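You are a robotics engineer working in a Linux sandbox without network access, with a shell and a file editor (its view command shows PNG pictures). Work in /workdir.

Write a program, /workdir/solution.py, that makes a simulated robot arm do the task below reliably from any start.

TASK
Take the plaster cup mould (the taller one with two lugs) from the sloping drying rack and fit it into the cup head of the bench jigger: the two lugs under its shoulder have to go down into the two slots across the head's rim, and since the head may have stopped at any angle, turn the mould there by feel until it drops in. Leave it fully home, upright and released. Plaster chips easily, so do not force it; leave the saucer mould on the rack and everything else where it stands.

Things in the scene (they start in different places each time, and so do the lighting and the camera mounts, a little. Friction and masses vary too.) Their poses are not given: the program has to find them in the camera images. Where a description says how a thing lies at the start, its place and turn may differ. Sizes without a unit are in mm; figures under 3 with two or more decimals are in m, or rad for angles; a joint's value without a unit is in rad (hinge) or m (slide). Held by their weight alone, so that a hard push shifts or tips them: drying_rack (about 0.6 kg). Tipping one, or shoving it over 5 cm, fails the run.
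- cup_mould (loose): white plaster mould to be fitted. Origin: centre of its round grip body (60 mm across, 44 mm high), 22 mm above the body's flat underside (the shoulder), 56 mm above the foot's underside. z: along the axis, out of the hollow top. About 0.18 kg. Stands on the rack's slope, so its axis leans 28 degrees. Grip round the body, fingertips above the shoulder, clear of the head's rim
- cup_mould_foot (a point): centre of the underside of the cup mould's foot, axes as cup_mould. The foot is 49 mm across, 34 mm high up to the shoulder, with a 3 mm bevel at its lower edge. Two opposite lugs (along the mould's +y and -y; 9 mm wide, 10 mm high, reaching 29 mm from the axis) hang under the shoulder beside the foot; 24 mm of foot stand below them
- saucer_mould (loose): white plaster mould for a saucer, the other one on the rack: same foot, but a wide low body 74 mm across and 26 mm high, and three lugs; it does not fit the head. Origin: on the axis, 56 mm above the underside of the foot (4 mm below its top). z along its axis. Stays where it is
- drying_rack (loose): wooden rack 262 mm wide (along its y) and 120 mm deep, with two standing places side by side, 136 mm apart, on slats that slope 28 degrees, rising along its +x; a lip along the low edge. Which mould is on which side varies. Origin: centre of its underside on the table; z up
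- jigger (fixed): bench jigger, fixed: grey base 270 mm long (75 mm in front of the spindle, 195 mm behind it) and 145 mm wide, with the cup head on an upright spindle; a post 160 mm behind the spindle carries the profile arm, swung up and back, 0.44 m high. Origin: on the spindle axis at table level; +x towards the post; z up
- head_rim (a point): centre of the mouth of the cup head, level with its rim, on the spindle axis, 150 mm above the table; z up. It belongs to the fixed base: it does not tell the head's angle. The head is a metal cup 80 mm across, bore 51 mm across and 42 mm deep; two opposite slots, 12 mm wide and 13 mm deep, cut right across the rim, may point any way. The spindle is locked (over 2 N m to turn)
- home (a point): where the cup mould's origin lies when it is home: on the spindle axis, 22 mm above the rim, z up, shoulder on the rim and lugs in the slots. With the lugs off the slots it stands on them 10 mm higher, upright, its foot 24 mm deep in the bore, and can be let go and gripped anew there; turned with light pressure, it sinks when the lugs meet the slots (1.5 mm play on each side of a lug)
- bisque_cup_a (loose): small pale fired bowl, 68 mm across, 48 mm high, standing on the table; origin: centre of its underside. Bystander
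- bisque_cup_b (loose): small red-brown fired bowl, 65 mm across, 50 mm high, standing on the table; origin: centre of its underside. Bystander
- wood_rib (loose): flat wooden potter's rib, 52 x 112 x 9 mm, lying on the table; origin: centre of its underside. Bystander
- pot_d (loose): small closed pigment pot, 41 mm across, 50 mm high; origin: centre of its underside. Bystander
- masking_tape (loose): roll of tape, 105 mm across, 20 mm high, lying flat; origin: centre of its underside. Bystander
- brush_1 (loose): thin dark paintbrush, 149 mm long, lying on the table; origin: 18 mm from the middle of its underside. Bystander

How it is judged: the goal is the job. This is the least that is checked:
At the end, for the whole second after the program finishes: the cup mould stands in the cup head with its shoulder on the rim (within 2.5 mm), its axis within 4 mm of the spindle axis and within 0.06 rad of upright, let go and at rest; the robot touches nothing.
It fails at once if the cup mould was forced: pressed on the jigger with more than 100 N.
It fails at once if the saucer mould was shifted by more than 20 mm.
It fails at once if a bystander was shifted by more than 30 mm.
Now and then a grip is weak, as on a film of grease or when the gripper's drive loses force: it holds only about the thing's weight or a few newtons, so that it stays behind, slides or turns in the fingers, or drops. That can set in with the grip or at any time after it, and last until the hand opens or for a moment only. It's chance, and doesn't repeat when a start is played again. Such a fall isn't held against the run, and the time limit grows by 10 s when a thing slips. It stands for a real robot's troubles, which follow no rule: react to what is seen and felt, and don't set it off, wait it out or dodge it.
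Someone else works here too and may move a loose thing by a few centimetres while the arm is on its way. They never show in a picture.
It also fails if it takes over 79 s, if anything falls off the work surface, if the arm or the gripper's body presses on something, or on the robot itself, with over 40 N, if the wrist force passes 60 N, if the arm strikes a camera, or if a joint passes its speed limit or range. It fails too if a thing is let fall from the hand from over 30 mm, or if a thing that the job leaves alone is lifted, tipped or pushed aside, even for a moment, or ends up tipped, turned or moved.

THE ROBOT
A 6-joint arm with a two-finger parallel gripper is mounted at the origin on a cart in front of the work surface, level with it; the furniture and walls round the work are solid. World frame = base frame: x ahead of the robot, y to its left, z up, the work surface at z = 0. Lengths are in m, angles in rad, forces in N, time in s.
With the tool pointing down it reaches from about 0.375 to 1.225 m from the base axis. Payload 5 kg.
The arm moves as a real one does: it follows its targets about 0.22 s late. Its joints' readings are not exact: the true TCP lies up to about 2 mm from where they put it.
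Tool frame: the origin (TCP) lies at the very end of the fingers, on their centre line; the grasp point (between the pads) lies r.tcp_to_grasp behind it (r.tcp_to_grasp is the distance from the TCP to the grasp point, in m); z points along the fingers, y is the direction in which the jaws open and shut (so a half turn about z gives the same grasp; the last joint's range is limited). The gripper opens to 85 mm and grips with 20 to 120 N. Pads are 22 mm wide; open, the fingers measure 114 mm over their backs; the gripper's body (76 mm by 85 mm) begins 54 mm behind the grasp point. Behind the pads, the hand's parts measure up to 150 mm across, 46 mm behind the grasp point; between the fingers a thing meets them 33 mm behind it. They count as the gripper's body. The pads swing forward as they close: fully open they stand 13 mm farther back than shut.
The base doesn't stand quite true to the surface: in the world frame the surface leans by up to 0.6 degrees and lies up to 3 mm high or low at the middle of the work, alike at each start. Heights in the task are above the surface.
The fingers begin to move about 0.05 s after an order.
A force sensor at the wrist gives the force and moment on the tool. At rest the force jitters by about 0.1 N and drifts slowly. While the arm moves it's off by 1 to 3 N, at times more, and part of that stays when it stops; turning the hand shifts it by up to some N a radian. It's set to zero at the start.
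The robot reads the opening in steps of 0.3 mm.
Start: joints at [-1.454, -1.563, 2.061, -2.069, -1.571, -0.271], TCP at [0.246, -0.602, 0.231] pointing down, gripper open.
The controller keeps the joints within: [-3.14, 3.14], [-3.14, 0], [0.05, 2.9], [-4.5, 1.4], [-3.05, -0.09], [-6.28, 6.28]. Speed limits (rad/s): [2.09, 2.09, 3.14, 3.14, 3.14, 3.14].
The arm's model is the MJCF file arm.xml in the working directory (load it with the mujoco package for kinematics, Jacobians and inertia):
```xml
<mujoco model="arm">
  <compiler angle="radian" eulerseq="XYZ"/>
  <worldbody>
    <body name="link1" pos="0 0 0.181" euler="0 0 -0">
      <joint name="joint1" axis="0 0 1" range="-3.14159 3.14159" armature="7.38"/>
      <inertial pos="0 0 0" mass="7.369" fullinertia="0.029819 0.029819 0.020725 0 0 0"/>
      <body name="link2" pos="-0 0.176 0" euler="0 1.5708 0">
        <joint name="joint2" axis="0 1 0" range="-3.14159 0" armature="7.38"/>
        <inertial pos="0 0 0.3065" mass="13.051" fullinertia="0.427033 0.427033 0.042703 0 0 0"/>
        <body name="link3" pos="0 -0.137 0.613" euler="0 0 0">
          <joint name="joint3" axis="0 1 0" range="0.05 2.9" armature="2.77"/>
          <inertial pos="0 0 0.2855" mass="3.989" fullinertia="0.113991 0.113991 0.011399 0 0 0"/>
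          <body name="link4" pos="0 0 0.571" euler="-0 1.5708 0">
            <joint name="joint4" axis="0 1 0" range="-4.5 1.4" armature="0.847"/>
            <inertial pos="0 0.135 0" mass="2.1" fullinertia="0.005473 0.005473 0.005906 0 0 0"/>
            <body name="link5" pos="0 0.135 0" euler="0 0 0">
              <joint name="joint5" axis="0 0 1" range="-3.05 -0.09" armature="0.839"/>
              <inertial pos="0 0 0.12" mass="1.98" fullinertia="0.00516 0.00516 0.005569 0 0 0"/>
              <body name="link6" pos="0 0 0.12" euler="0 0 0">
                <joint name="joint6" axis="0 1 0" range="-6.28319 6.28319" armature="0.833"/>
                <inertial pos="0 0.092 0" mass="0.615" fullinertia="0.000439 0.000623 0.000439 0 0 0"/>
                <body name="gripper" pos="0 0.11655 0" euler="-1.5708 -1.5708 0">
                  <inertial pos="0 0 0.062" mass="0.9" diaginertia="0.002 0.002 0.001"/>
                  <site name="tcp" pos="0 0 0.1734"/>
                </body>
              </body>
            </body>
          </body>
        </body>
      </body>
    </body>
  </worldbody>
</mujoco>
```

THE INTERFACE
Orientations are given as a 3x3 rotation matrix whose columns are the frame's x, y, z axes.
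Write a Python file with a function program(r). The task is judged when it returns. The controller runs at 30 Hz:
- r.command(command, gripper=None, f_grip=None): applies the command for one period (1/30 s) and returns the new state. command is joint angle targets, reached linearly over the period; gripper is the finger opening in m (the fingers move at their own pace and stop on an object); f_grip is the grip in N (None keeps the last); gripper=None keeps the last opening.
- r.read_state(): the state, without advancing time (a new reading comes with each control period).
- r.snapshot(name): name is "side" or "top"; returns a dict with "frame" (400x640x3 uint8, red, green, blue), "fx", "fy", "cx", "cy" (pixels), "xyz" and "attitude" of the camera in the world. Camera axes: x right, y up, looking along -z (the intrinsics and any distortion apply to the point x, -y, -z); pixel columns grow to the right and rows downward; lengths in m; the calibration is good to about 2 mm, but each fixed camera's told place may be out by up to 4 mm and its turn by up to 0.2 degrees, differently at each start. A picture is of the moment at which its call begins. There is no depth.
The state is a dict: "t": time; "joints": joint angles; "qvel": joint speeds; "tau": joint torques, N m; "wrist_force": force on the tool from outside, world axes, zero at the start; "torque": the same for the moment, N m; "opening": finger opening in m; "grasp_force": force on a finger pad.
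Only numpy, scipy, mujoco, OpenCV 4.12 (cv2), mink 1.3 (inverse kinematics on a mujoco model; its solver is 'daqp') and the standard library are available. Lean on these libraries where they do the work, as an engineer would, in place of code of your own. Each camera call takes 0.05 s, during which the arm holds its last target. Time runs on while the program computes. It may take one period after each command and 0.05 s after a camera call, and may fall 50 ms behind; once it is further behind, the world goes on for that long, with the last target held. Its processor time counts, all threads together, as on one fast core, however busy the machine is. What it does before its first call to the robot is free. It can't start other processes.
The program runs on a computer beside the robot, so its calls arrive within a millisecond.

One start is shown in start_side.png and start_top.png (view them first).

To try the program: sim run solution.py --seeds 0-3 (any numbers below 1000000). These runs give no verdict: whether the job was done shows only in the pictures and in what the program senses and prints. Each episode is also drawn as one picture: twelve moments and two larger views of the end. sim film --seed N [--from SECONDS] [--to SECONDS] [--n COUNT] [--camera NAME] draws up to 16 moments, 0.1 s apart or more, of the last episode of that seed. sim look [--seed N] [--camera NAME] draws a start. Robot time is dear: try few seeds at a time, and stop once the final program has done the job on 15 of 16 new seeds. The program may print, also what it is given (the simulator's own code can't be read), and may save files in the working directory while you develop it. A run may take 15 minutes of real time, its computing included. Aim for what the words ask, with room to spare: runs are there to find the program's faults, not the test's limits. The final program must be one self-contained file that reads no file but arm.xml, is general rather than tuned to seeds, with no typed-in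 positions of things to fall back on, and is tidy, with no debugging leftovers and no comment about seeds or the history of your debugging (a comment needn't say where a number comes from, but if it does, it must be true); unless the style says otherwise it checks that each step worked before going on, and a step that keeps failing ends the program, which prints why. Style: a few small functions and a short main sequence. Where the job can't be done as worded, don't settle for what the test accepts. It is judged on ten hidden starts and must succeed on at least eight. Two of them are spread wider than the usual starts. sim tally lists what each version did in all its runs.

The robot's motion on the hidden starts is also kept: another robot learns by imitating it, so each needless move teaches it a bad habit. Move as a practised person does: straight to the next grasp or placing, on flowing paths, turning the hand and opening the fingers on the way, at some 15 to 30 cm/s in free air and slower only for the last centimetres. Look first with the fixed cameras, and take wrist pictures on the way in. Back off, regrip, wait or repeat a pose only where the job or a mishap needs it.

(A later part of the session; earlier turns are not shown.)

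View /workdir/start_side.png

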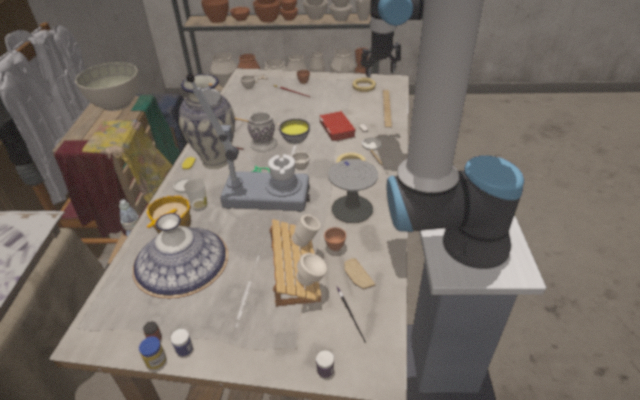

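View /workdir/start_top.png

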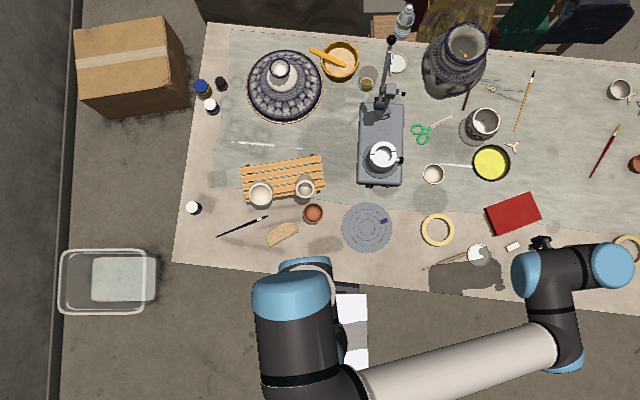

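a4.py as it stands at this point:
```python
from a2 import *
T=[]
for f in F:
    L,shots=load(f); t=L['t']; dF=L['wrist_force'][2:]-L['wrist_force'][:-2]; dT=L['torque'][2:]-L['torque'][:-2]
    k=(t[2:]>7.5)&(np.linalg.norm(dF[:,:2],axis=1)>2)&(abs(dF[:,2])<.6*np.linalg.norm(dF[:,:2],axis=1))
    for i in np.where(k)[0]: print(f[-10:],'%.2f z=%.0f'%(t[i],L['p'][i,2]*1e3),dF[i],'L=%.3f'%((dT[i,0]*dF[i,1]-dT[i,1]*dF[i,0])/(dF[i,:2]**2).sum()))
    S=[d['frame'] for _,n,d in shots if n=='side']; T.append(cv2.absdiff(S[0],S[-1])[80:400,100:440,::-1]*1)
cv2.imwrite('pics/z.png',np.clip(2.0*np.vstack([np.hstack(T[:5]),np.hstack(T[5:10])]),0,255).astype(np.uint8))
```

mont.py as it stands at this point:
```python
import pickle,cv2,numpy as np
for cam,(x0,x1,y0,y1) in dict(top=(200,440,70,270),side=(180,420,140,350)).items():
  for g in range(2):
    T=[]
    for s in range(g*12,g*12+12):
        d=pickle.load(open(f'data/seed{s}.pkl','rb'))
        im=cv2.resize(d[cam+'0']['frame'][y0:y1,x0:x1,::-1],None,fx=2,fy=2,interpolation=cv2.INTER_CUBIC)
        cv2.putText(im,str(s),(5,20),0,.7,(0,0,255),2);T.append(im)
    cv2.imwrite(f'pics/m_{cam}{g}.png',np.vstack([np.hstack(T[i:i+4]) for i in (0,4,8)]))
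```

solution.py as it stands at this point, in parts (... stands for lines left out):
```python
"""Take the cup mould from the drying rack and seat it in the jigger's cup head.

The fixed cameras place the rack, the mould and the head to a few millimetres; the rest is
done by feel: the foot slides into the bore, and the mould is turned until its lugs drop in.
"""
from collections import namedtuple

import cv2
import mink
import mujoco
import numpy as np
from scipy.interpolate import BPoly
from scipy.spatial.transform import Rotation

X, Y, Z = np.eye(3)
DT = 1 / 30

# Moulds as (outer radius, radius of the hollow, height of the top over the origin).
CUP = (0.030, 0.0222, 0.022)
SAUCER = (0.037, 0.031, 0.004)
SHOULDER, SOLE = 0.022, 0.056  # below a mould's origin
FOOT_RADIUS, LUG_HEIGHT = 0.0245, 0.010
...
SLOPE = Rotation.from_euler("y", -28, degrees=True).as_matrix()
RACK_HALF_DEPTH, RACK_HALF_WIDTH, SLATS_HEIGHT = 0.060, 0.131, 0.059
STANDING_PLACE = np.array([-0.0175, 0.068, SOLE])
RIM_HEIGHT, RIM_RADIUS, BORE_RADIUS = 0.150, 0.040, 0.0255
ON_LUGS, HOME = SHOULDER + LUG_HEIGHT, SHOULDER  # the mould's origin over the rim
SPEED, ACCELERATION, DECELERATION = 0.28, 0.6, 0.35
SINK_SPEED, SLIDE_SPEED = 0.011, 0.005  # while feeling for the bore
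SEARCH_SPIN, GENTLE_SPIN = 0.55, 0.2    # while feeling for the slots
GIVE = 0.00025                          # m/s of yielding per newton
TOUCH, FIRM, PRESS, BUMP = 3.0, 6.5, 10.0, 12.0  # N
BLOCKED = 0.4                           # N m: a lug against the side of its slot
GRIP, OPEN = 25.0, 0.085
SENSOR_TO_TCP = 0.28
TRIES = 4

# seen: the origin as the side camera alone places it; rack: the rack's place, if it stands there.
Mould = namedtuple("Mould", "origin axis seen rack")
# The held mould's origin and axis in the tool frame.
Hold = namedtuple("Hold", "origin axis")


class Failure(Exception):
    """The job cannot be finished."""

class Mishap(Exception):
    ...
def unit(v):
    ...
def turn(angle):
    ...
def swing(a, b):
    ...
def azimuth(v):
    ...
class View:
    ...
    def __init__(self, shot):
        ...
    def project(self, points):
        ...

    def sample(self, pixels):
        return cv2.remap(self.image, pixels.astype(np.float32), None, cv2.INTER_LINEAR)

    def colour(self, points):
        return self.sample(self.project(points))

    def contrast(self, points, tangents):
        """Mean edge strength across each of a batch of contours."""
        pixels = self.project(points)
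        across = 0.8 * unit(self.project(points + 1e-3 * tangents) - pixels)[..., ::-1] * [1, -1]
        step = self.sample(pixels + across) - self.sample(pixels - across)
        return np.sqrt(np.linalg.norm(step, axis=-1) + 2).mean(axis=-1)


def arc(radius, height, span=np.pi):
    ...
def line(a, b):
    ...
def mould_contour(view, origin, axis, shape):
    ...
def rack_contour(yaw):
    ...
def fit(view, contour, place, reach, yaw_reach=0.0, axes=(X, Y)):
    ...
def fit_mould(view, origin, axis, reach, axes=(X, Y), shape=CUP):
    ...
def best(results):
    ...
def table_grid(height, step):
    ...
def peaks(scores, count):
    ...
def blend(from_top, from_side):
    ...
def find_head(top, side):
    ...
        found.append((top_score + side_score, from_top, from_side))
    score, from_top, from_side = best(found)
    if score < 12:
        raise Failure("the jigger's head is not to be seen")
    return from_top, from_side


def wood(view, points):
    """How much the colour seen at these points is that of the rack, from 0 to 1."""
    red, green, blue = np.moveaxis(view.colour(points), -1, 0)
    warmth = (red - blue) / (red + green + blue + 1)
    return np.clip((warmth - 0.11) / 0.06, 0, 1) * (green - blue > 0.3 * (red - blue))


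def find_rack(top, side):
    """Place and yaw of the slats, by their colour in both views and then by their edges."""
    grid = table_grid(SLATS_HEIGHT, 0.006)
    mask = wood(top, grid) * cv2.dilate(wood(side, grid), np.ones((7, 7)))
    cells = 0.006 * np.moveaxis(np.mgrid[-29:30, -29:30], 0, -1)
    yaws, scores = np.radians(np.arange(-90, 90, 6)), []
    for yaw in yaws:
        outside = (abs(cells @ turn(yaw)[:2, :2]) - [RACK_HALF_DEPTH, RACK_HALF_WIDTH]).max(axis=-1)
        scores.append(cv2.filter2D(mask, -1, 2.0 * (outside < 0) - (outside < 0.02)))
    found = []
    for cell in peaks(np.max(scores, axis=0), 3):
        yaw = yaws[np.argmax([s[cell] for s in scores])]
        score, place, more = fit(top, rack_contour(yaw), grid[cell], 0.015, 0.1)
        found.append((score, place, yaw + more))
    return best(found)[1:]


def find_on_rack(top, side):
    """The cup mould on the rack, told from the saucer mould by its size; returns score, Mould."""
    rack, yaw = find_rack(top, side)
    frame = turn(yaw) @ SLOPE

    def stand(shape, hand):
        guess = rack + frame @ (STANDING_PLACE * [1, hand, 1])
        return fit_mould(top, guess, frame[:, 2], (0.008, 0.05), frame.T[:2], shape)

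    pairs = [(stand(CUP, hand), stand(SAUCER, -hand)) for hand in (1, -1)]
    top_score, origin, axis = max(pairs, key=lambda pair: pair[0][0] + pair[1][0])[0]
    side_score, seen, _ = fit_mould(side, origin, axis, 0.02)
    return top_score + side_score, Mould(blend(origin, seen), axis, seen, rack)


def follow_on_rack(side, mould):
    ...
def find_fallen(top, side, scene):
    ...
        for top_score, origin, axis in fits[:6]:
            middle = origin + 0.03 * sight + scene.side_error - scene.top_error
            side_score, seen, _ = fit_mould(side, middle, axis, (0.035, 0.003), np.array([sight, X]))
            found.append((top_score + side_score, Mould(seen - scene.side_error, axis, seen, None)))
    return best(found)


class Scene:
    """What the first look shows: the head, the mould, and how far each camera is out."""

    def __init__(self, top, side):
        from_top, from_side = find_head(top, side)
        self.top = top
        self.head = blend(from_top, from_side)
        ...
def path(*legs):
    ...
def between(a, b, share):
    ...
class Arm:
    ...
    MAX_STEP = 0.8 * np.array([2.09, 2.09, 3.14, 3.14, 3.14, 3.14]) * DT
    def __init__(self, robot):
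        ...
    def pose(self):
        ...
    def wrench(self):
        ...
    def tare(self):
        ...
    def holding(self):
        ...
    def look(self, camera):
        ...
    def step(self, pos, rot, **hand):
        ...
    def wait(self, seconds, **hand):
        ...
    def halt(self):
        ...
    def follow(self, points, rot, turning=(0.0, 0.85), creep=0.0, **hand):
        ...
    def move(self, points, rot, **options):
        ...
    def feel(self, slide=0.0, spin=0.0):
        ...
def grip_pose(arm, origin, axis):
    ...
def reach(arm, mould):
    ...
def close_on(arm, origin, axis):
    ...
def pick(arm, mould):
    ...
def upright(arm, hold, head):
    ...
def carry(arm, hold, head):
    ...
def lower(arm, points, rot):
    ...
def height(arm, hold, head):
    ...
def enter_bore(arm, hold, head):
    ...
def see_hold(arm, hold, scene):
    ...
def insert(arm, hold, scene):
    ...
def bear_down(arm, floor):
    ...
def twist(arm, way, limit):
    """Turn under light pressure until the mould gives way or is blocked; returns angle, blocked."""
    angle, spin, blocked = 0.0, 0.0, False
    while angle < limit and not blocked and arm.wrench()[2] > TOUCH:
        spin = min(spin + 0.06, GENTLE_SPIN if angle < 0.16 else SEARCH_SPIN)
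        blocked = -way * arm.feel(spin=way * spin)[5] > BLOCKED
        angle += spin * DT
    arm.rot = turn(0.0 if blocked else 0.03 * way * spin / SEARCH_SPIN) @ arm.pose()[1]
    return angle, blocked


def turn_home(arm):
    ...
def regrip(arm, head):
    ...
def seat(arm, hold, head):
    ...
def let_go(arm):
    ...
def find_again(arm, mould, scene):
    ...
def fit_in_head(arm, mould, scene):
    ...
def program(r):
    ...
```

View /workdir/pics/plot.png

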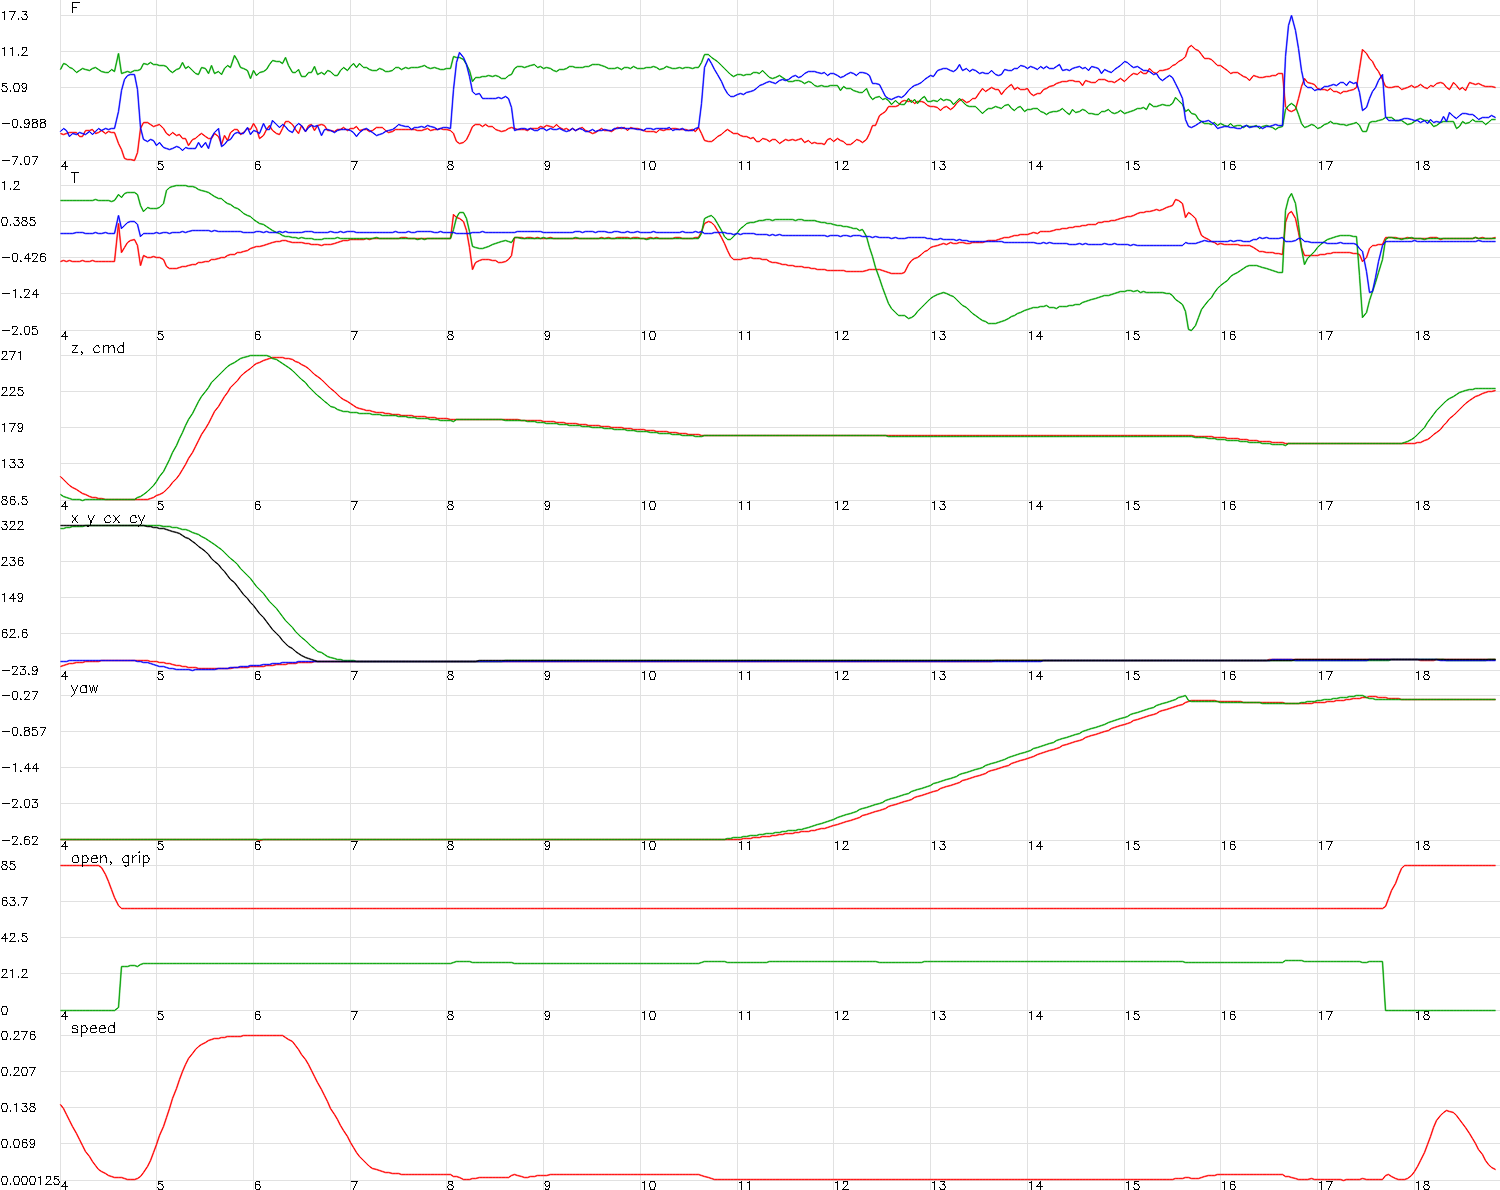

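```bash
cd /workdir; python - <<'E'
s=open('solution.py').read()
s=s.replace('''        blocked = -way * arm.feel(spin=way * spin)[5] > BLOCKED
        angle += spin * DT
    arm.rot = turn(0.0 if blocked else 0.03 * way * spin / SEARCH_SPIN) @ arm.pose()[1]
''','''        moment = arm.feel(spin=way * spin)[5]
        arm.zero[5] += 0.03 * moment  # the reading creeps as the hand turns
        angle, blocked = angle + spin * DT, -way * moment > BLOCKED
    to_middle = -0.04 if blocked else 0.03 * spin / SEARCH_SPIN  # of the lugs' play
    arm.rot = turn(way * to_middle) @ arm.pose()[1]
''')
open('solution.py','w').write(s)
E
cat > inj.py <<'E'

_once=[True]
def _first():
    v=_once[0]; _once[0]=False; return v
if MODE.startswith('off'):
    _c=carry
    def carry(arm,hold,head): _c(arm,hold,head+np.array(ARG)*1e-3*_first())
if MODE=='behind':
    _c=carry
    def carry(arm,hold,head):
        if _first():
            arm.wait(.2,gripper=.07); arm.move(path([arm.pos,arm.pos-.06*arm.rot[:,2]]),arm.rot); arm.wait(.3); raise Mishap('test')
        _c(arm,hold,head)
if MODE=='regrip':
    _t=turn_home
    def turn_home(arm): return False if _first() else _t(arm)
if MODE=='moved':
    _p=pick
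    def pick(arm,m):
        if _first():
            d=np.array(ARG[:3])*1e-3; R=turn(ARG[3]); m=Mould(m.origin+d,R@m.axis,m.seen+d,m.origin+d+R@(m.rack-m.origin)); 
            if ARG[4]:
                global follow_on_rack
                _f=follow_on_rack; n=[0]
                def follow_on_rack(s,mm):
                    n[0]+=1; return None if n[0]==1 else _f(s,mm)
        return _p(arm,m)
if MODE=='tilt':
    _p=pick
    def pick(arm,m):
        if _first():
            j=unit(np.cross(Z,m.axis)); m=m._replace(axis=Rotation.from_rotvec(np.radians(ARG[0])*j).apply(m.axis),origin=m.origin+m.axis*ARG[1]*1e-3,rack=None)
        return _p(arm,m)
if MODE=='lay':
    _c=carry
    def carry(arm,hold,head):
        if _first():
            R=Rotation.from_rotvec(np.radians(ARG[2])*arm.rot[:,1]).as_matrix()@upright(arm,hold,head); R=turn(ARG[3])@R
            ax=R@hold.axis; g=np.array([ARG[0],ARG[1],.056*ax[2]+.0245*np.sqrt(max(0,1-ax[2]**2))+.006])-R@hold.origin
            o=arm.pos-.04*arm.rot[:,2]
            arm.move(path([arm.pos,o],[o,o+.2*Z,g+.28*Z,g]),R,turning=(.15,.7)); arm.wait(.4); arm.wait(.8,gripper=OPEN); raise Mishap('test')
        _c(arm,hold,head)
E
cat > t.sh <<'E'
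# usage: t.sh mode arg seeds
(cat solution.py logger.py trace.py; echo "MODE='$1'; ARG=$2"; cat inj.py) > dev.py; echo "=== $1 $2"; sim run dev.py --seeds $3 | grep -v -e find_on_rack -e ' None$' -e drawn | cut -c1-260
E
sh t.sh off "(7,-6,0)" 10; sh t.sh off "(-11,5,0)" 11; sh t.sh behind 0 12; sh t.sh regrip 0 13; sh t.sh moved "(25,-20,0,.15,1)" 14; sh t.sh tilt "(14,4)" 15
```

```text
=== off (7,-6,0)
seed 10: ran (20.37 s, 0.17 s of it while the program computed)
  peaks (forces smoothed over 0.04 s; joint_speed as a share of its limit): {'wrist_N': 13.27, 'joint_speed': 0.54}
  printed:
    12.17 enter_bore True [ 586.9 -169.1  166.6] [-2.03  1.56 12.29 -0.  ]
    16.07 twist (1.7503333333333317, np.False_) [ 587.7 -168.8  166.3] [ 6.2  -3.21  2.6  -0.05]
    17.77 twist (0.11866666666666668, np.True_) [ 588.3 -169.   156.8] [-2.55 -2.25  8.36  0.82]
    17.87 turn_home True [ 588.3 -169.1  156.8] [-3.71 -2.65  9.4   0.72]
    /workdir/logs/1799222173664502200.pkl
1 run
=== off (-11,5,0)
seed 11: ran (23.92 s, 0.23 s of it while the program computed)
  peaks (forces smoothed over 0.04 s; joint_speed as a share of its limit): {'wrist_N': 18.94, 'joint_speed': 0.39}
  printed:
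    13.79 enter_bore True [ 529.7 -168.5  166.9] [-4.42  4.74 14.94  0.02]
    19.76 twist (2.887000000000008, np.False_) [ 527.6 -168.   166.4] [ 0.11 -1.14 -0.48  0.04]
    21.32 twist (0.09200000000000001, np.True_) [ 527.2 -168.7  157.1] [-12.54  -3.52  15.09  -0.68]
    21.43 turn_home True [ 527.1 -168.8  157.1] [-5.77 -2.77 10.01 -0.61]
    /workdir/logs/1799222201941703284.pkl
1 run
=== behind 0
seed 12: ran (20.4 s, 0.2 s of it while the program computed)
  peaks (forces smoothed over 0.04 s; joint_speed as a share of its limit): {'wrist_N': 11.73, 'joint_speed': 0.35}
  printed:
    Fetching the mould again: test.
    6.72 find_again Mould(origin=array([0.4747, 0.0346, 0.0999]), axis=array([-0.4021, -0.2423,  0.8829]), seen=array([0.4752, 0.033 , 0.0999]), rack=array([0.4736, 0.1189, 0.059 ])) [429.5   8.5 199. ] [ 0.12 -0.35  0.41  0.  ]
    14.80 enter_bore True [ 563.2 -170.6  166.3] [-1.8   2.1  11.16 -0.03]
    16.10 twist (0.3203333333333332, np.False_) [ 563.2 -170.4  165.8] [ 0.81 -0.88  0.08  0.  ]
    17.80 twist (0.11866666666666668, np.True_) [ 563.5 -170.9  156.5] [-2.81 -1.39  8.99 -0.86]
    17.90 turn_home True [ 563.5 -170.8  156.4] [-1.56  0.78  9.74 -0.84]
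    /workdir/logs/1799222229420927833.pkl
1 run
=== regrip 0
seed 13: ran (21.83 s, 0.2 s of it while the program computed)
  peaks (forces smoothed over 0.04 s; joint_speed as a share of its limit): {'wrist_N': 12.43, 'joint_speed': 0.39}
  printed:
    9.87 enter_bore True [ 561.4 -184.5  167.6] [-2.07  2.2  13.21 -0.  ]
    11.03 regrip Hold(origin=array([-0.    , -0.    , -0.0157]), axis=array([-0., -0., -1.])) [ 561.5 -184.6  166.5] [-0.12  0.74  3.31 -0.  ]
    17.03 twist (2.7586666666666733, np.False_) [ 562.4 -183.5  166.1] [ 4.81  0.23 -2.52  0.12]
    18.40 twist (0.052000000000000005, np.False_) [ 563.2 -183.5  156.7] [ 4.28  1.11  2.43 -0.08]
    19.23 twist (0.03866666666666667, np.True_) [ 563.7 -183.4  156.6] [-1.91  1.94 11.2  -0.66]
    19.33 turn_home True [ 563.7 -183.4  156.5] [ 0.74  1.12  9.   -0.32]
    /workdir/logs/1799222258970865925.pkl
1 run
=== moved (25,-20,0,.15,1)
seed 14: stopped at 16.42 s: the force at the wrist passed 60 N (16.42 s, 1.45 s of it while the program computed)
  peaks (forces smoothed over 0.04 s; joint_speed as a share of its limit): {'wrist_N': 62.03, 'joint_speed': 0.42}
  printed:
    3.77 follow_on_rack Mould(origin=array([0.4589, 0.1428, 0.1011]), axis=array([-0.4694,  0.0058,  0.8829]), seen=array([0.4612, 0.14  , 0.1011]), rack=array([0.4778, 0.2086, 0.059 ]))
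    Fetching the mould again: the fingers did not close on the mould's body.
    12.27 find_fallen (np.float32(12.575996), Mould(origin=array([0.5069, 0.3447, 0.0306]), axis=array([ 0.342 , -0.9397,  0.    ]), seen=array([0.5094, 0.3414, 0.0306]), rack=None))
    12.27 find_again Mould(origin=array([0.5069, 0.3447, 0.0306]), axis=array([ 0.342 , -0.9397,  0.    ]), seen=array([0.5094, 0.3414, 0.0306]), rack=None) [ 246.4 -601.1  231.9] [ 0.7   0.94  0.26 -0.  ]
    /workdir/logs/1799222285656984736.pkl
1 run
=== tilt (14,4)
seed 15: ran (44.63 s, 0.2 s of it while the program computed)
  peaks (forces smoothed over 0.04 s; joint_speed as a share of its limit): {'wrist_N': 18.86, 'joint_speed': 0.8}
  printed:
    15.50 enter_bore True [ 554.2 -140.2  178.9] [ 1.38 -9.72  2.67  0.13]
    17.57 twist (0.5036666666666664, np.True_) [ 553.4 -143.2  177.3] [ -7.96 -13.63   7.17   0.41]
    18.60 twist (0.1846666666666666, np.True_) [ 552.6 -144.1  176.9] [-4.04 -3.76  8.71  0.39]
    18.70 turn_home True [ 552.6 -144.2  176.9] [-3.55 -3.15  9.48 -0.43]
    20.07 regrip Hold(origin=array([-0.    , -0.    , -0.0157]), axis=array([-0., -0., -1.])) [ 541.7 -138.4  166.2] [-0.38 -0.94 -1.82 -0.07]
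    24.17 twist (1.7869999999999984, np.False_) [ 547.8 -135.9  163. ] [10.73 -4.27  2.37 -0.06]
    24.37 twist (0.012, np.False_) [ 548.  -135.8  163. ] [ 7.81 -2.86  2.67 -0.62]
    30.20 twist (2.612000000000005, np.False_) [ 545.5 -146.5  161.8] [-11.63  -1.97  11.45  -0.08]
    30.30 turn_home False [ 545.2 -146.5  161.9] [-9.13 -1.02  9.85 -0.18]
    31.60 regrip Hold(origin=array([ 0.    ,  0.    , -0.0157]), axis=array([ 0.,  0., -1.])) [ 543.2 -138.9  167.6] [12.02 -0.1   6.07 -0.09]
    38.07 twist (3.125333333333344, np.False_) [ 544.7 -142.5  167.8] [11.24 -0.65  0.45  0.  ]
    40.63 twist (0.07200000000000001, np.True_) [ 545.7 -141.9  163.1] [ 0.47  4.3   5.87 -0.5 ]
    41.50 twist (0.03866666666666667, np.False_) [ 545.4 -141.9  160.6] [0.28 0.05 2.58 0.03]
    42.03 twist (0.052000000000000005, np.True_) [ 545.4 -141.6  160.5] [-0.08  4.37  6.83 -0.4 ]
    42.13 turn_home True [ 545.4 -141.5  160.4] [-0.59  3.81  7.35 -0.02]
    /workdir/logs/1799222347087494425.pkl
1 run
```

```bash
cd /workdir; cat > sh.py <<'E'
import sys,pickle,cv2,numpy as np,glob
f=glob.glob(f'logs/*{sys.argv[1]}*')[0]; log,shots=pickle.load(open(f,'rb')); T=[]
for t,n,d in shots:
    im=d['frame'][130:350,170:420,::-1] if n=='side' else d['frame'][70:290,180:430,::-1]
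    im=cv2.resize(im,None,fx=2,fy=2,interpolation=cv2.INTER_CUBIC); cv2.putText(im,'%.1f'%t,(5,20),0,.7,(0,0,255),2); T.append(im)
T=T[:12]; T+=[T[0]*0]*(-len(T)%4); cv2.imwrite('pics/z.png',np.vstack([np.hstack(T[i:i+4]) for i in range(0,len(T),4)]))
E
python sh.py 5656984736; python plot.py logs/1799222347087494425.pkl 6 43; sim film --seed 15 --from 14 --to 33 --n 12; sim film --seed 14 --from 3 --to 16.4 --n 16
```

View /workdir/pics/z.png

View /workdir/pics/plot.png

```text
picture: /workdir/pics/part_0_15.png
picture: /workdir/pics/part_1_14.png
```

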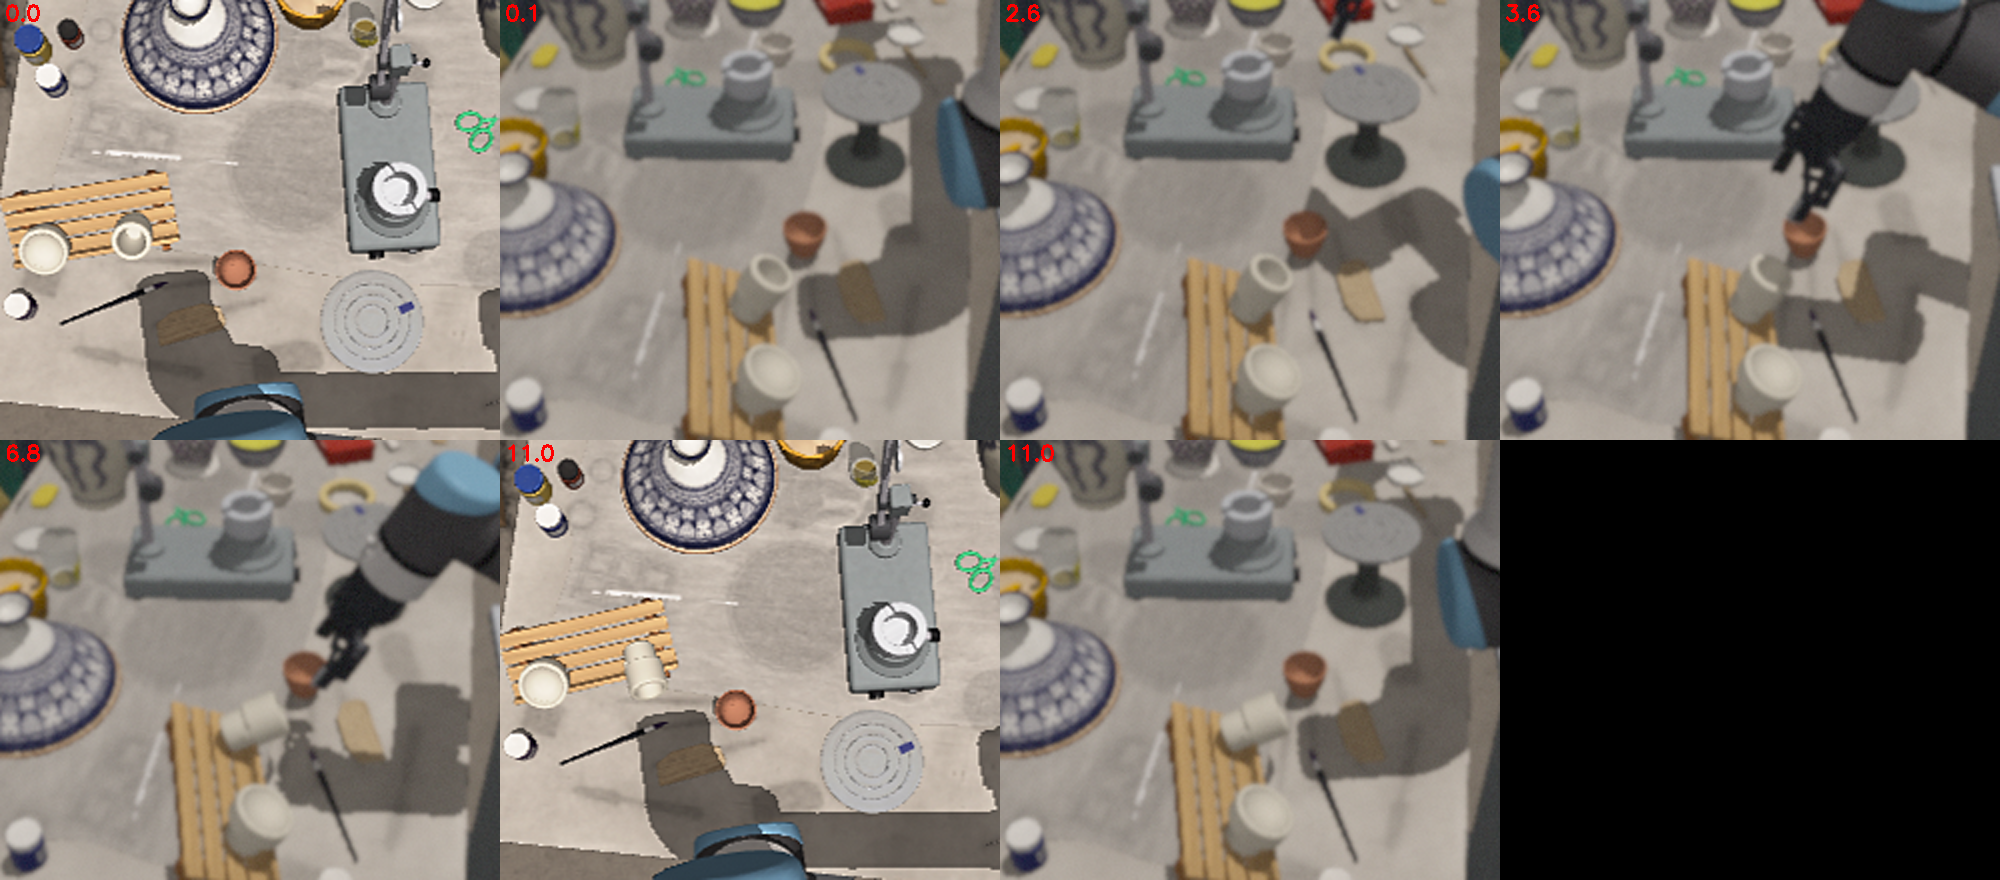

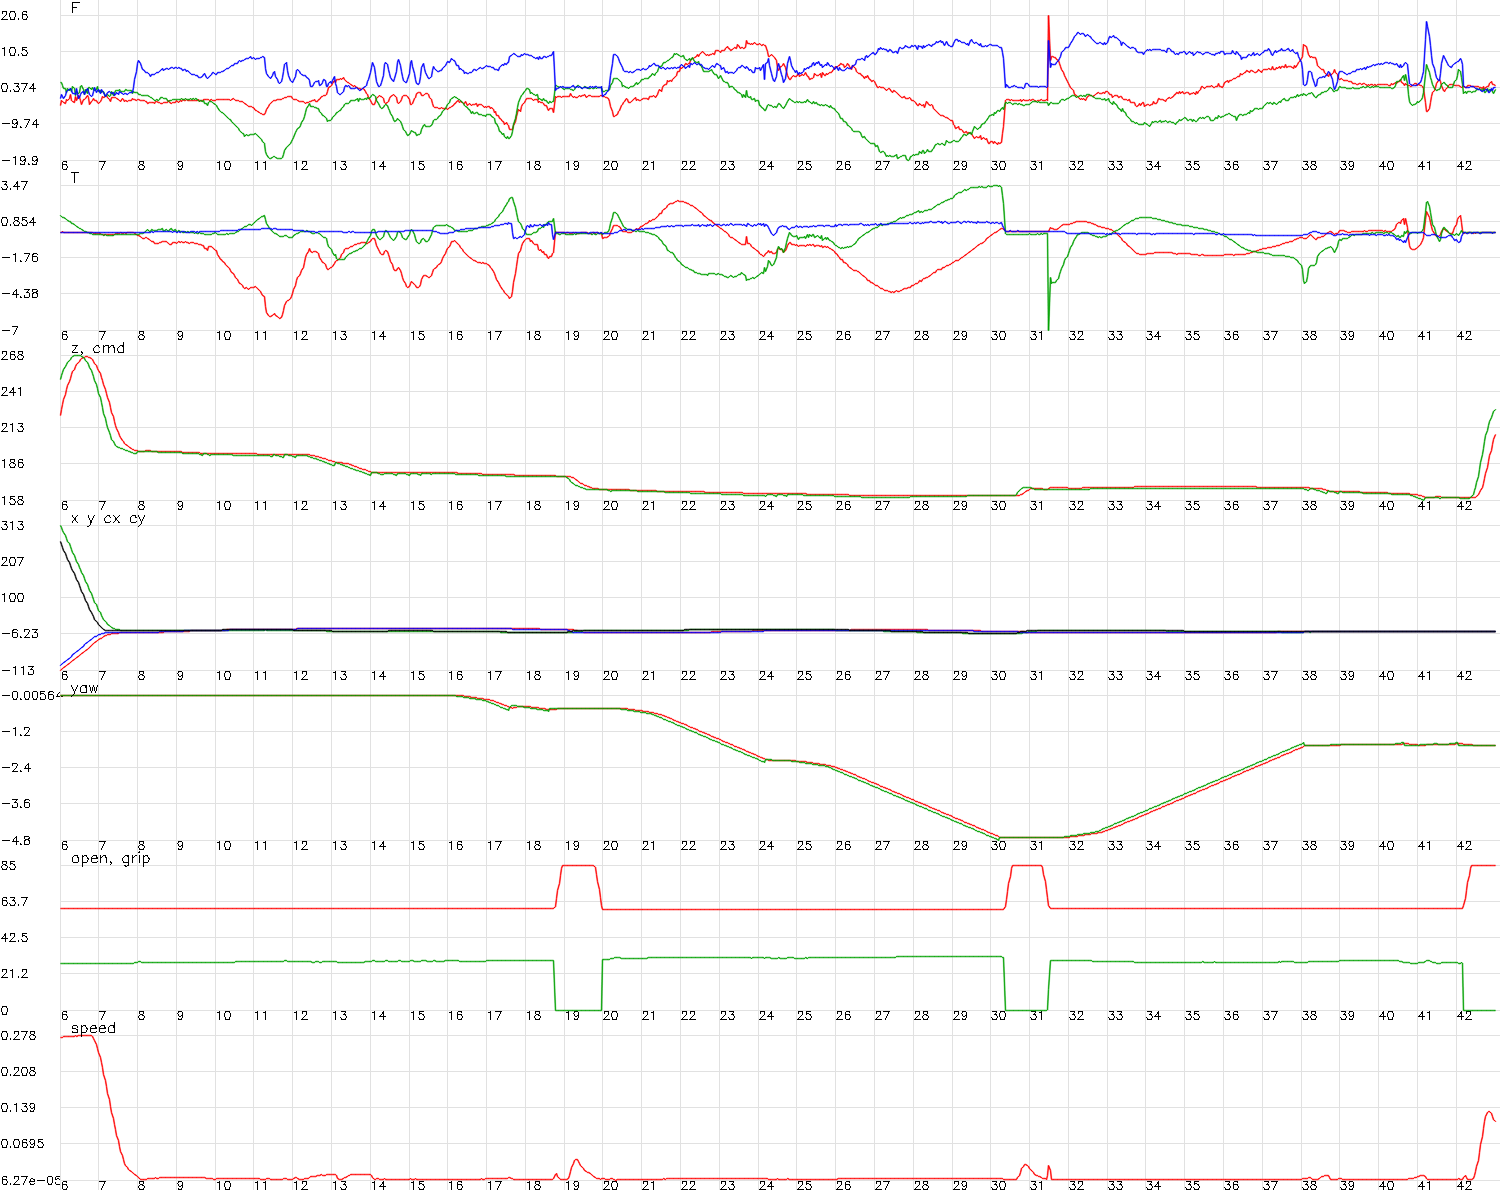

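```bash
cd /workdir; python - <<'E'
s=open('solution.py').read()
def sub(a,b,new):
    global s
    i=s.index(a); j=s.index(b,i); s=s[:i]+new+s[j:]
def rep(a,b):
    global s
    assert a in s,a; s=s.replace(a,b)
rep('from collections import namedtuple\n','import copy\nfrom collections import namedtuple\n')
rep('from scipy.spatial','from scipy.optimize import least_squares\nfrom scipy.spatial')
sub('# seen: the origin','# The held mould','''# For a mould on the rack: the rack's place, and a side view that shows them so.
Mould = namedtuple("Mould", "origin axis rack picture", defaults=(None, None))
''')
rep('''        return cv2.remap(self.image, pixels.astype(np.float32), None, cv2.INTER_LINEAR)
''','''        return np.atleast_3d(cv2.remap(self.image, pixels.astype(np.float32), None, cv2.INTER_LINEAR))
''')
rep('''    def contrast(''','''    def showing(self, image):
        """Another image from the same viewpoint."""
        view = copy.copy(self)
        view.image = image.astype(np.float32)
        return view

    def wood(self):
        """How much each pixel has the rack's colour, from 0 to 100; shadows hardly change this."""
        red, green, blue = cv2.split(self.image)
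        warmth = (red - blue) / (red + green + blue + 1)
        return self.showing(np.clip((warmth - 0.11) / 0.0006, 0, 100) * (green - blue > 0.34 * (red - blue)))

    def blurred(self, sigma):
        return self.showing(cv2.GaussianBlur(self.image, (0, 0), sigma))

    def contrast(''')
sub('def wood(view','def find_rack','')
rep("wood(top, grid) * cv2.dilate(wood(side, grid), np.ones((7, 7)))","top.wood().colour(grid)[..., 0] * cv2.dilate(side.wood().colour(grid), np.ones((7, 7)))")
rep("Mould(blend(origin, seen), axis, seen, rack)","Mould(blend(origin, seen), axis, rack + blend(origin, seen) - origin, side)")
sub('def follow_on_rack','class Scene','''def track(mould, side):
    """Follow the rack, and the mould along its lip, into a newer side view.

    Returns how well the mould shows compared with before (about 1 if it is there), and the Mould.
    """
    before, now = mould.picture.wood(), side.wood()
    frame = turn(azimuth(-mould.axis)) @ SLOPE
    slats = np.moveaxis(np.mgrid[-0.11:0.11:0.008, -0.18:0.18:0.008], 0, -1) @ frame.T[:2]

    def moved(motion, points):
        return mould.rack + [motion[0], motion[1], 0] + points @ turn(motion[2]).T

    motion = np.zeros(3)
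    for sigma in (5, 1.5):
        wanted, view = before.blurred(sigma).colour(moved(np.zeros(3), slats)), now.blurred(sigma)

        def misfit(motion):
            return (view.colour(moved(motion, slats)) - wanted).ravel()

        def slopes(motion):
            return np.transpose([(misfit(motion + d) - misfit(motion - d)) / 0.004 for d in 0.002 * np.eye(3)])

        motion = least_squares(misfit, motion, slopes, loss="soft_l1", f_scale=10, x_scale="jac", max_nfev=12).x
    old_score, old, _ = fit_mould(before, mould.origin, mould.axis, (0.008, 0.012), frame.T[:2])
    frame = turn(motion[2]) @ frame
    score, new, axis = fit_mould(now, moved(motion, old - mould.rack), frame[:, 2], (0.002, 0.05), frame.T[:2])
    return score / old_score, Mould(mould.origin + new - old, axis, moved(motion, np.zeros(3)), side)


def find_fallen(top, side, scene):
    """The mould standing or lying where the top view has changed; returns score, Mould."""
    changed = top.showing(np.minimum(np.linalg.norm(top.image - scene.top.image, axis=-1) / 15, 1))
    grid = table_grid(0.06, 0.003)
    found = []
    for cell in peaks(changed.blurred(6).colour(grid)[..., 0], 3):
        spot, sight = grid[cell], unit(top.eye - grid[cell])
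        lying = [fit_mould(top, spot + 0.017 * axis, axis, 0.025)
                 for axis in turn(np.radians(np.arange(0, 360, 10))) @ X]
        guesses = [fit_mould(top, spot, Z, 0.025)]
        for _, origin, axis in sorted(lying, key=lambda result: -result[0])[:4]:
            guesses += [fit_mould(top, origin, unit(axis + rise * Z), 0.005) for rise in np.arange(-0.4, 0.7, 0.1)]
        for top_score, origin, axis in guesses:
            share = changed.colour(np.linspace(origin - SOLE * axis, origin + CUP[2] * axis)[None]).mean()
            guess = origin - scene.top_error + scene.side_error + 0.02 * sight
            side_score, seen, _ = fit_mould(side, guess, axis, (0.055, 0.003), np.array([sight, X]))
            found.append((top_score * min(1, 2 * share) + side_score, Mould(seen - scene.side_error, axis)))
    return best(found)


''')
open('solution.py','w').write(s)
E
cat > t2.py <<'E'
from solution import *
import pickle,glob,time
np.set_printoptions(suppress=True,precision=1,linewidth=200)
print('no move')
for f in sorted(glob.glob('logs/*')):
    log,sh=pickle.load(open(f,'rb')); sc=Scene(View(sh[0][2]),View(sh[1][2])); o=[]
    for t,n,d in sh[2:]:
        if n=='side' and (t<4.05 or 6.5<t<7):
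            t0=time.process_time(); r,m=track(sc.mould,View(d)); o.append('%.1f: %.2f %s %.1f'%(t,r,(m.origin-sc.mould.origin)[:2]*1e3,np.degrees(azimuth(m.axis/sc.mould.axis*0-m.axis)-azimuth(-sc.mould.axis))))
    print(f[-10:],o[-3:],'%.0fms'%((time.process_time()-t0)*1e3))
print('pairs')
D=[pickle.load(open(f'data/seed{s}.pkl','rb')) for s in range(24)]; S=[Scene(View(d['top0']),View(d['side0'])) for d in D]
for i,a in enumerate(S):
  for j,b in enumerate(S):
    dy=azimuth(-b.mould.axis)-azimuth(-a.mould.axis)
    if i<j and np.linalg.norm(a.mould.origin-b.mould.origin)<.06 and np.linalg.norm(a.mould.rack-b.mould.rack)<.06 and abs(dy)<.3:
        r,m=track(a.mould,b.mould.picture)
        print(i,j,(b.mould.origin-a.mould.origin)[:2]*1e3,'%.0f'%np.degrees(dy),'err',(m.origin+a.side_error-b.mould.origin-b.side_error)[:2]*1e3,'%.1f'%np.degrees(azimuth(-m.axis)-azimuth(-b.mould.axis)),'%.2f'%r)
log,sh=pickle.load(open(glob.glob('logs/*5656984736*')[0],'rb')); sc=Scene(View(sh[0][2]),View(sh[1][2]))
np.set_printoptions(precision=3)
t0=time.process_time();print(find_fallen(View(sh[-2][2]),View(sh[-1][2]),sc),time.process_time()-t0, find_on_rack(View(sh[-2][2]),View(sh[-1][2]))[0], sc.mould[:2])
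E
OMP_NUM_THREADS=1 python t2.py
```

```text
no move
663900.pkl ['2.7: 0.99 [-0.   0.4] 0.0', '3.0: 0.99 [0.3 0.4] 0.0', '3.3: 0.99 [-0.   0.4] 0.0'] 17ms
120963.pkl ['2.8: 1.00 [0.3 0.1] 0.0', '3.1: 1.00 [0.3 0.1] -0.0', '3.4: 1.00 [0.3 0.1] -0.0'] 16ms
459707.pkl ['3.3: 0.99 [-0.5 -0.4] 0.0', '3.7: 0.99 [-0.5 -0.4] 0.0', '3.9: 0.98 [-0.5 -0.3] 0.0'] 19ms
998882.pkl ['3.0: 1.00 [-0.1 -0.2] 0.0', '3.3: 0.99 [0.1 0.1] 0.0', '3.5: 0.99 [-0.3 -0.4] 0.0'] 18ms
443996.pkl ['2.9: 0.99 [-0.1  0. ] -0.0', '3.2: 0.98 [-0.   0.9] 0.0', '3.5: 0.99 [-0.1  0.9] 0.0'] 17ms
463512.pkl ['3.6: 1.00 [-0. -0.] 0.0', '6.7: 0.70 [-21.1  47.8] -0.0', '6.9: 0.70 [-21.   47.5] 0.0'] 18ms
918449.pkl ['3.6: 1.00 [0. 0.] 0.0', '6.6: 0.74 [-17.9  48.9] 0.1', '6.8: 0.70 [-13.9  50.3] 0.0'] 20ms
056719.pkl ['3.9: 0.98 [-0.5 -0.6] 0.0', '6.7: 0.89 [  7.4 -21.8] -0.0', '7.0: 0.83 [  4.8 -25.1] -0.0'] 21ms
166355.pkl ['3.8: 0.99 [-0.   0.1] 0.0', '6.7: 0.72 [-17.   49.4] -0.0', '7.0: 0.72 [-14.9  50.2] -0.0'] 18ms
840108.pkl ['3.2: 0.99 [0.5 0.3] 0.0', '3.5: 0.99 [0.3 0.1] 0.0', '6.7: 0.75 [-22.7  46.9] -0.2'] 20ms
017130.pkl ['2.5: 0.98 [-0.1  1.3] -0.0', '3.5: 0.97 [0. 0.] 0.0'] 20ms
963826.pkl ['3.0: 0.99 [-0.5 -0.7] 0.0', '4.0: 0.98 [-0.5 -0.6] 0.0'] 20ms
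813796.pkl ['2.5: 1.01 [-0.8 -0.5] -0.0', '3.4: 1.01 [-0.3 -0. ] -0.0'] 19ms
218561.pkl ['2.6: 0.99 [0. 0.] 0.0', '3.6: 0.99 [ 0. -0.] 0.0'] 20ms
502200.pkl ['2.2: 1.12 [ 7.8 26.6] 0.0', '3.1: 1.10 [ 7.4 23.8] 0.0'] 20ms
703284.pkl ['2.1: 0.99 [0.2 0.4] 0.0', '3.0: 0.99 [ 0.  -0.7] 0.0'] 16ms
927833.pkl ['2.1: 1.00 [ 0. -0.] -0.0', '3.0: 1.01 [0.1 0.4] -0.0', '6.7: 1.01 [-0.   0.6] -0.0'] 20ms
865925.pkl ['2.5: 1.00 [ 0. -0.] 0.0', '3.5: 0.99 [-0. -0.] 0.0'] 16ms
984736.pkl ['2.6: 1.00 [-0.2 -0.6] -0.0', '3.6: 1.00 [-0.1 -0.5] -0.0', '6.8: 0.79 [11.2 48. ] 3.4'] 22ms
494425.pkl [] 217ms
pairs
0 9 [18.3  4.8] -8 err [ 1.4 -4. ] 3.1 0.90
0 16 [10.5 17.9] 7 err [-1.2 -0.9] -1.7 1.04
0 22 [-23.  -47.7] -14 err [ 1.1 -2.3] 3.7 0.89
0 23 [44.6  4. ] 7 err [ 1.3 -0.5] -0.3 1.02
2 6 [ 14.5 -30.7] -2 err [ 1.8 -3.1] 0.4 1.06
2 8 [-17.  -15.9] -16 err [ 0.3 -3.2] 2.2 1.05
2 18 [-29.3  -9.4] -9 err [-0.1 -3.7] 1.5 1.09
3 19 [-3.2 48.3] 5 err [-0.7  3.2] -0.4 1.04
4 17 [ 30.7 -17.5] -13 err [ 0.7 -1.1] 2.1 1.05
6 8 [-31.5  14.8] -14 err [-1.4  0.3] 2.3 0.99
6 18 [-43.9  21.3] -7 err [-2.1 -0.5] 1.0 1.02
7 20 [-11.4 -12.8] -1 err [-0.1  2.1] 0.1 0.99
8 16 [-52.1 -16.3] -3 err [-2.3 -4.2] -0.5 1.10
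8 18 [-12.3   6.5] 7 err [-1.1 -0.7] -1.8 1.03
8 23 [-17.9 -30.2] -4 err [-0.2 -4.1] 0.8 1.07
9 16 [-7.8 13.2] 15 err [-2.8  2.4] -2.4 1.16
9 23 [26.3 -0.8] 15 err [-0.6  3.5] -1.5 1.14
10 22 [27.4  9.2] 13 err [-0.7 -2.2] -0.2 1.08
16 18 [39.7 22.8] 10 err [1.7 2.9] -1.1 0.94
16 23 [ 34.1 -13.9] -1 err [2.4 0. ] 1.4 0.98
18 23 [ -5.6 -36.7] -11 err [ 0.5 -2.7] 2.0 1.04
(np.float32(12.447099), Mould(origin=array([0.56 , 0.303, 0.101]), axis=array([ 0.866, -0.5  , -0.   ]), rack=None, picture=None)) 1.4379501020000003 10.264366 (array([0.495, 0.205, 0.101]), array([-0.465, -0.066,  0.883]))
```

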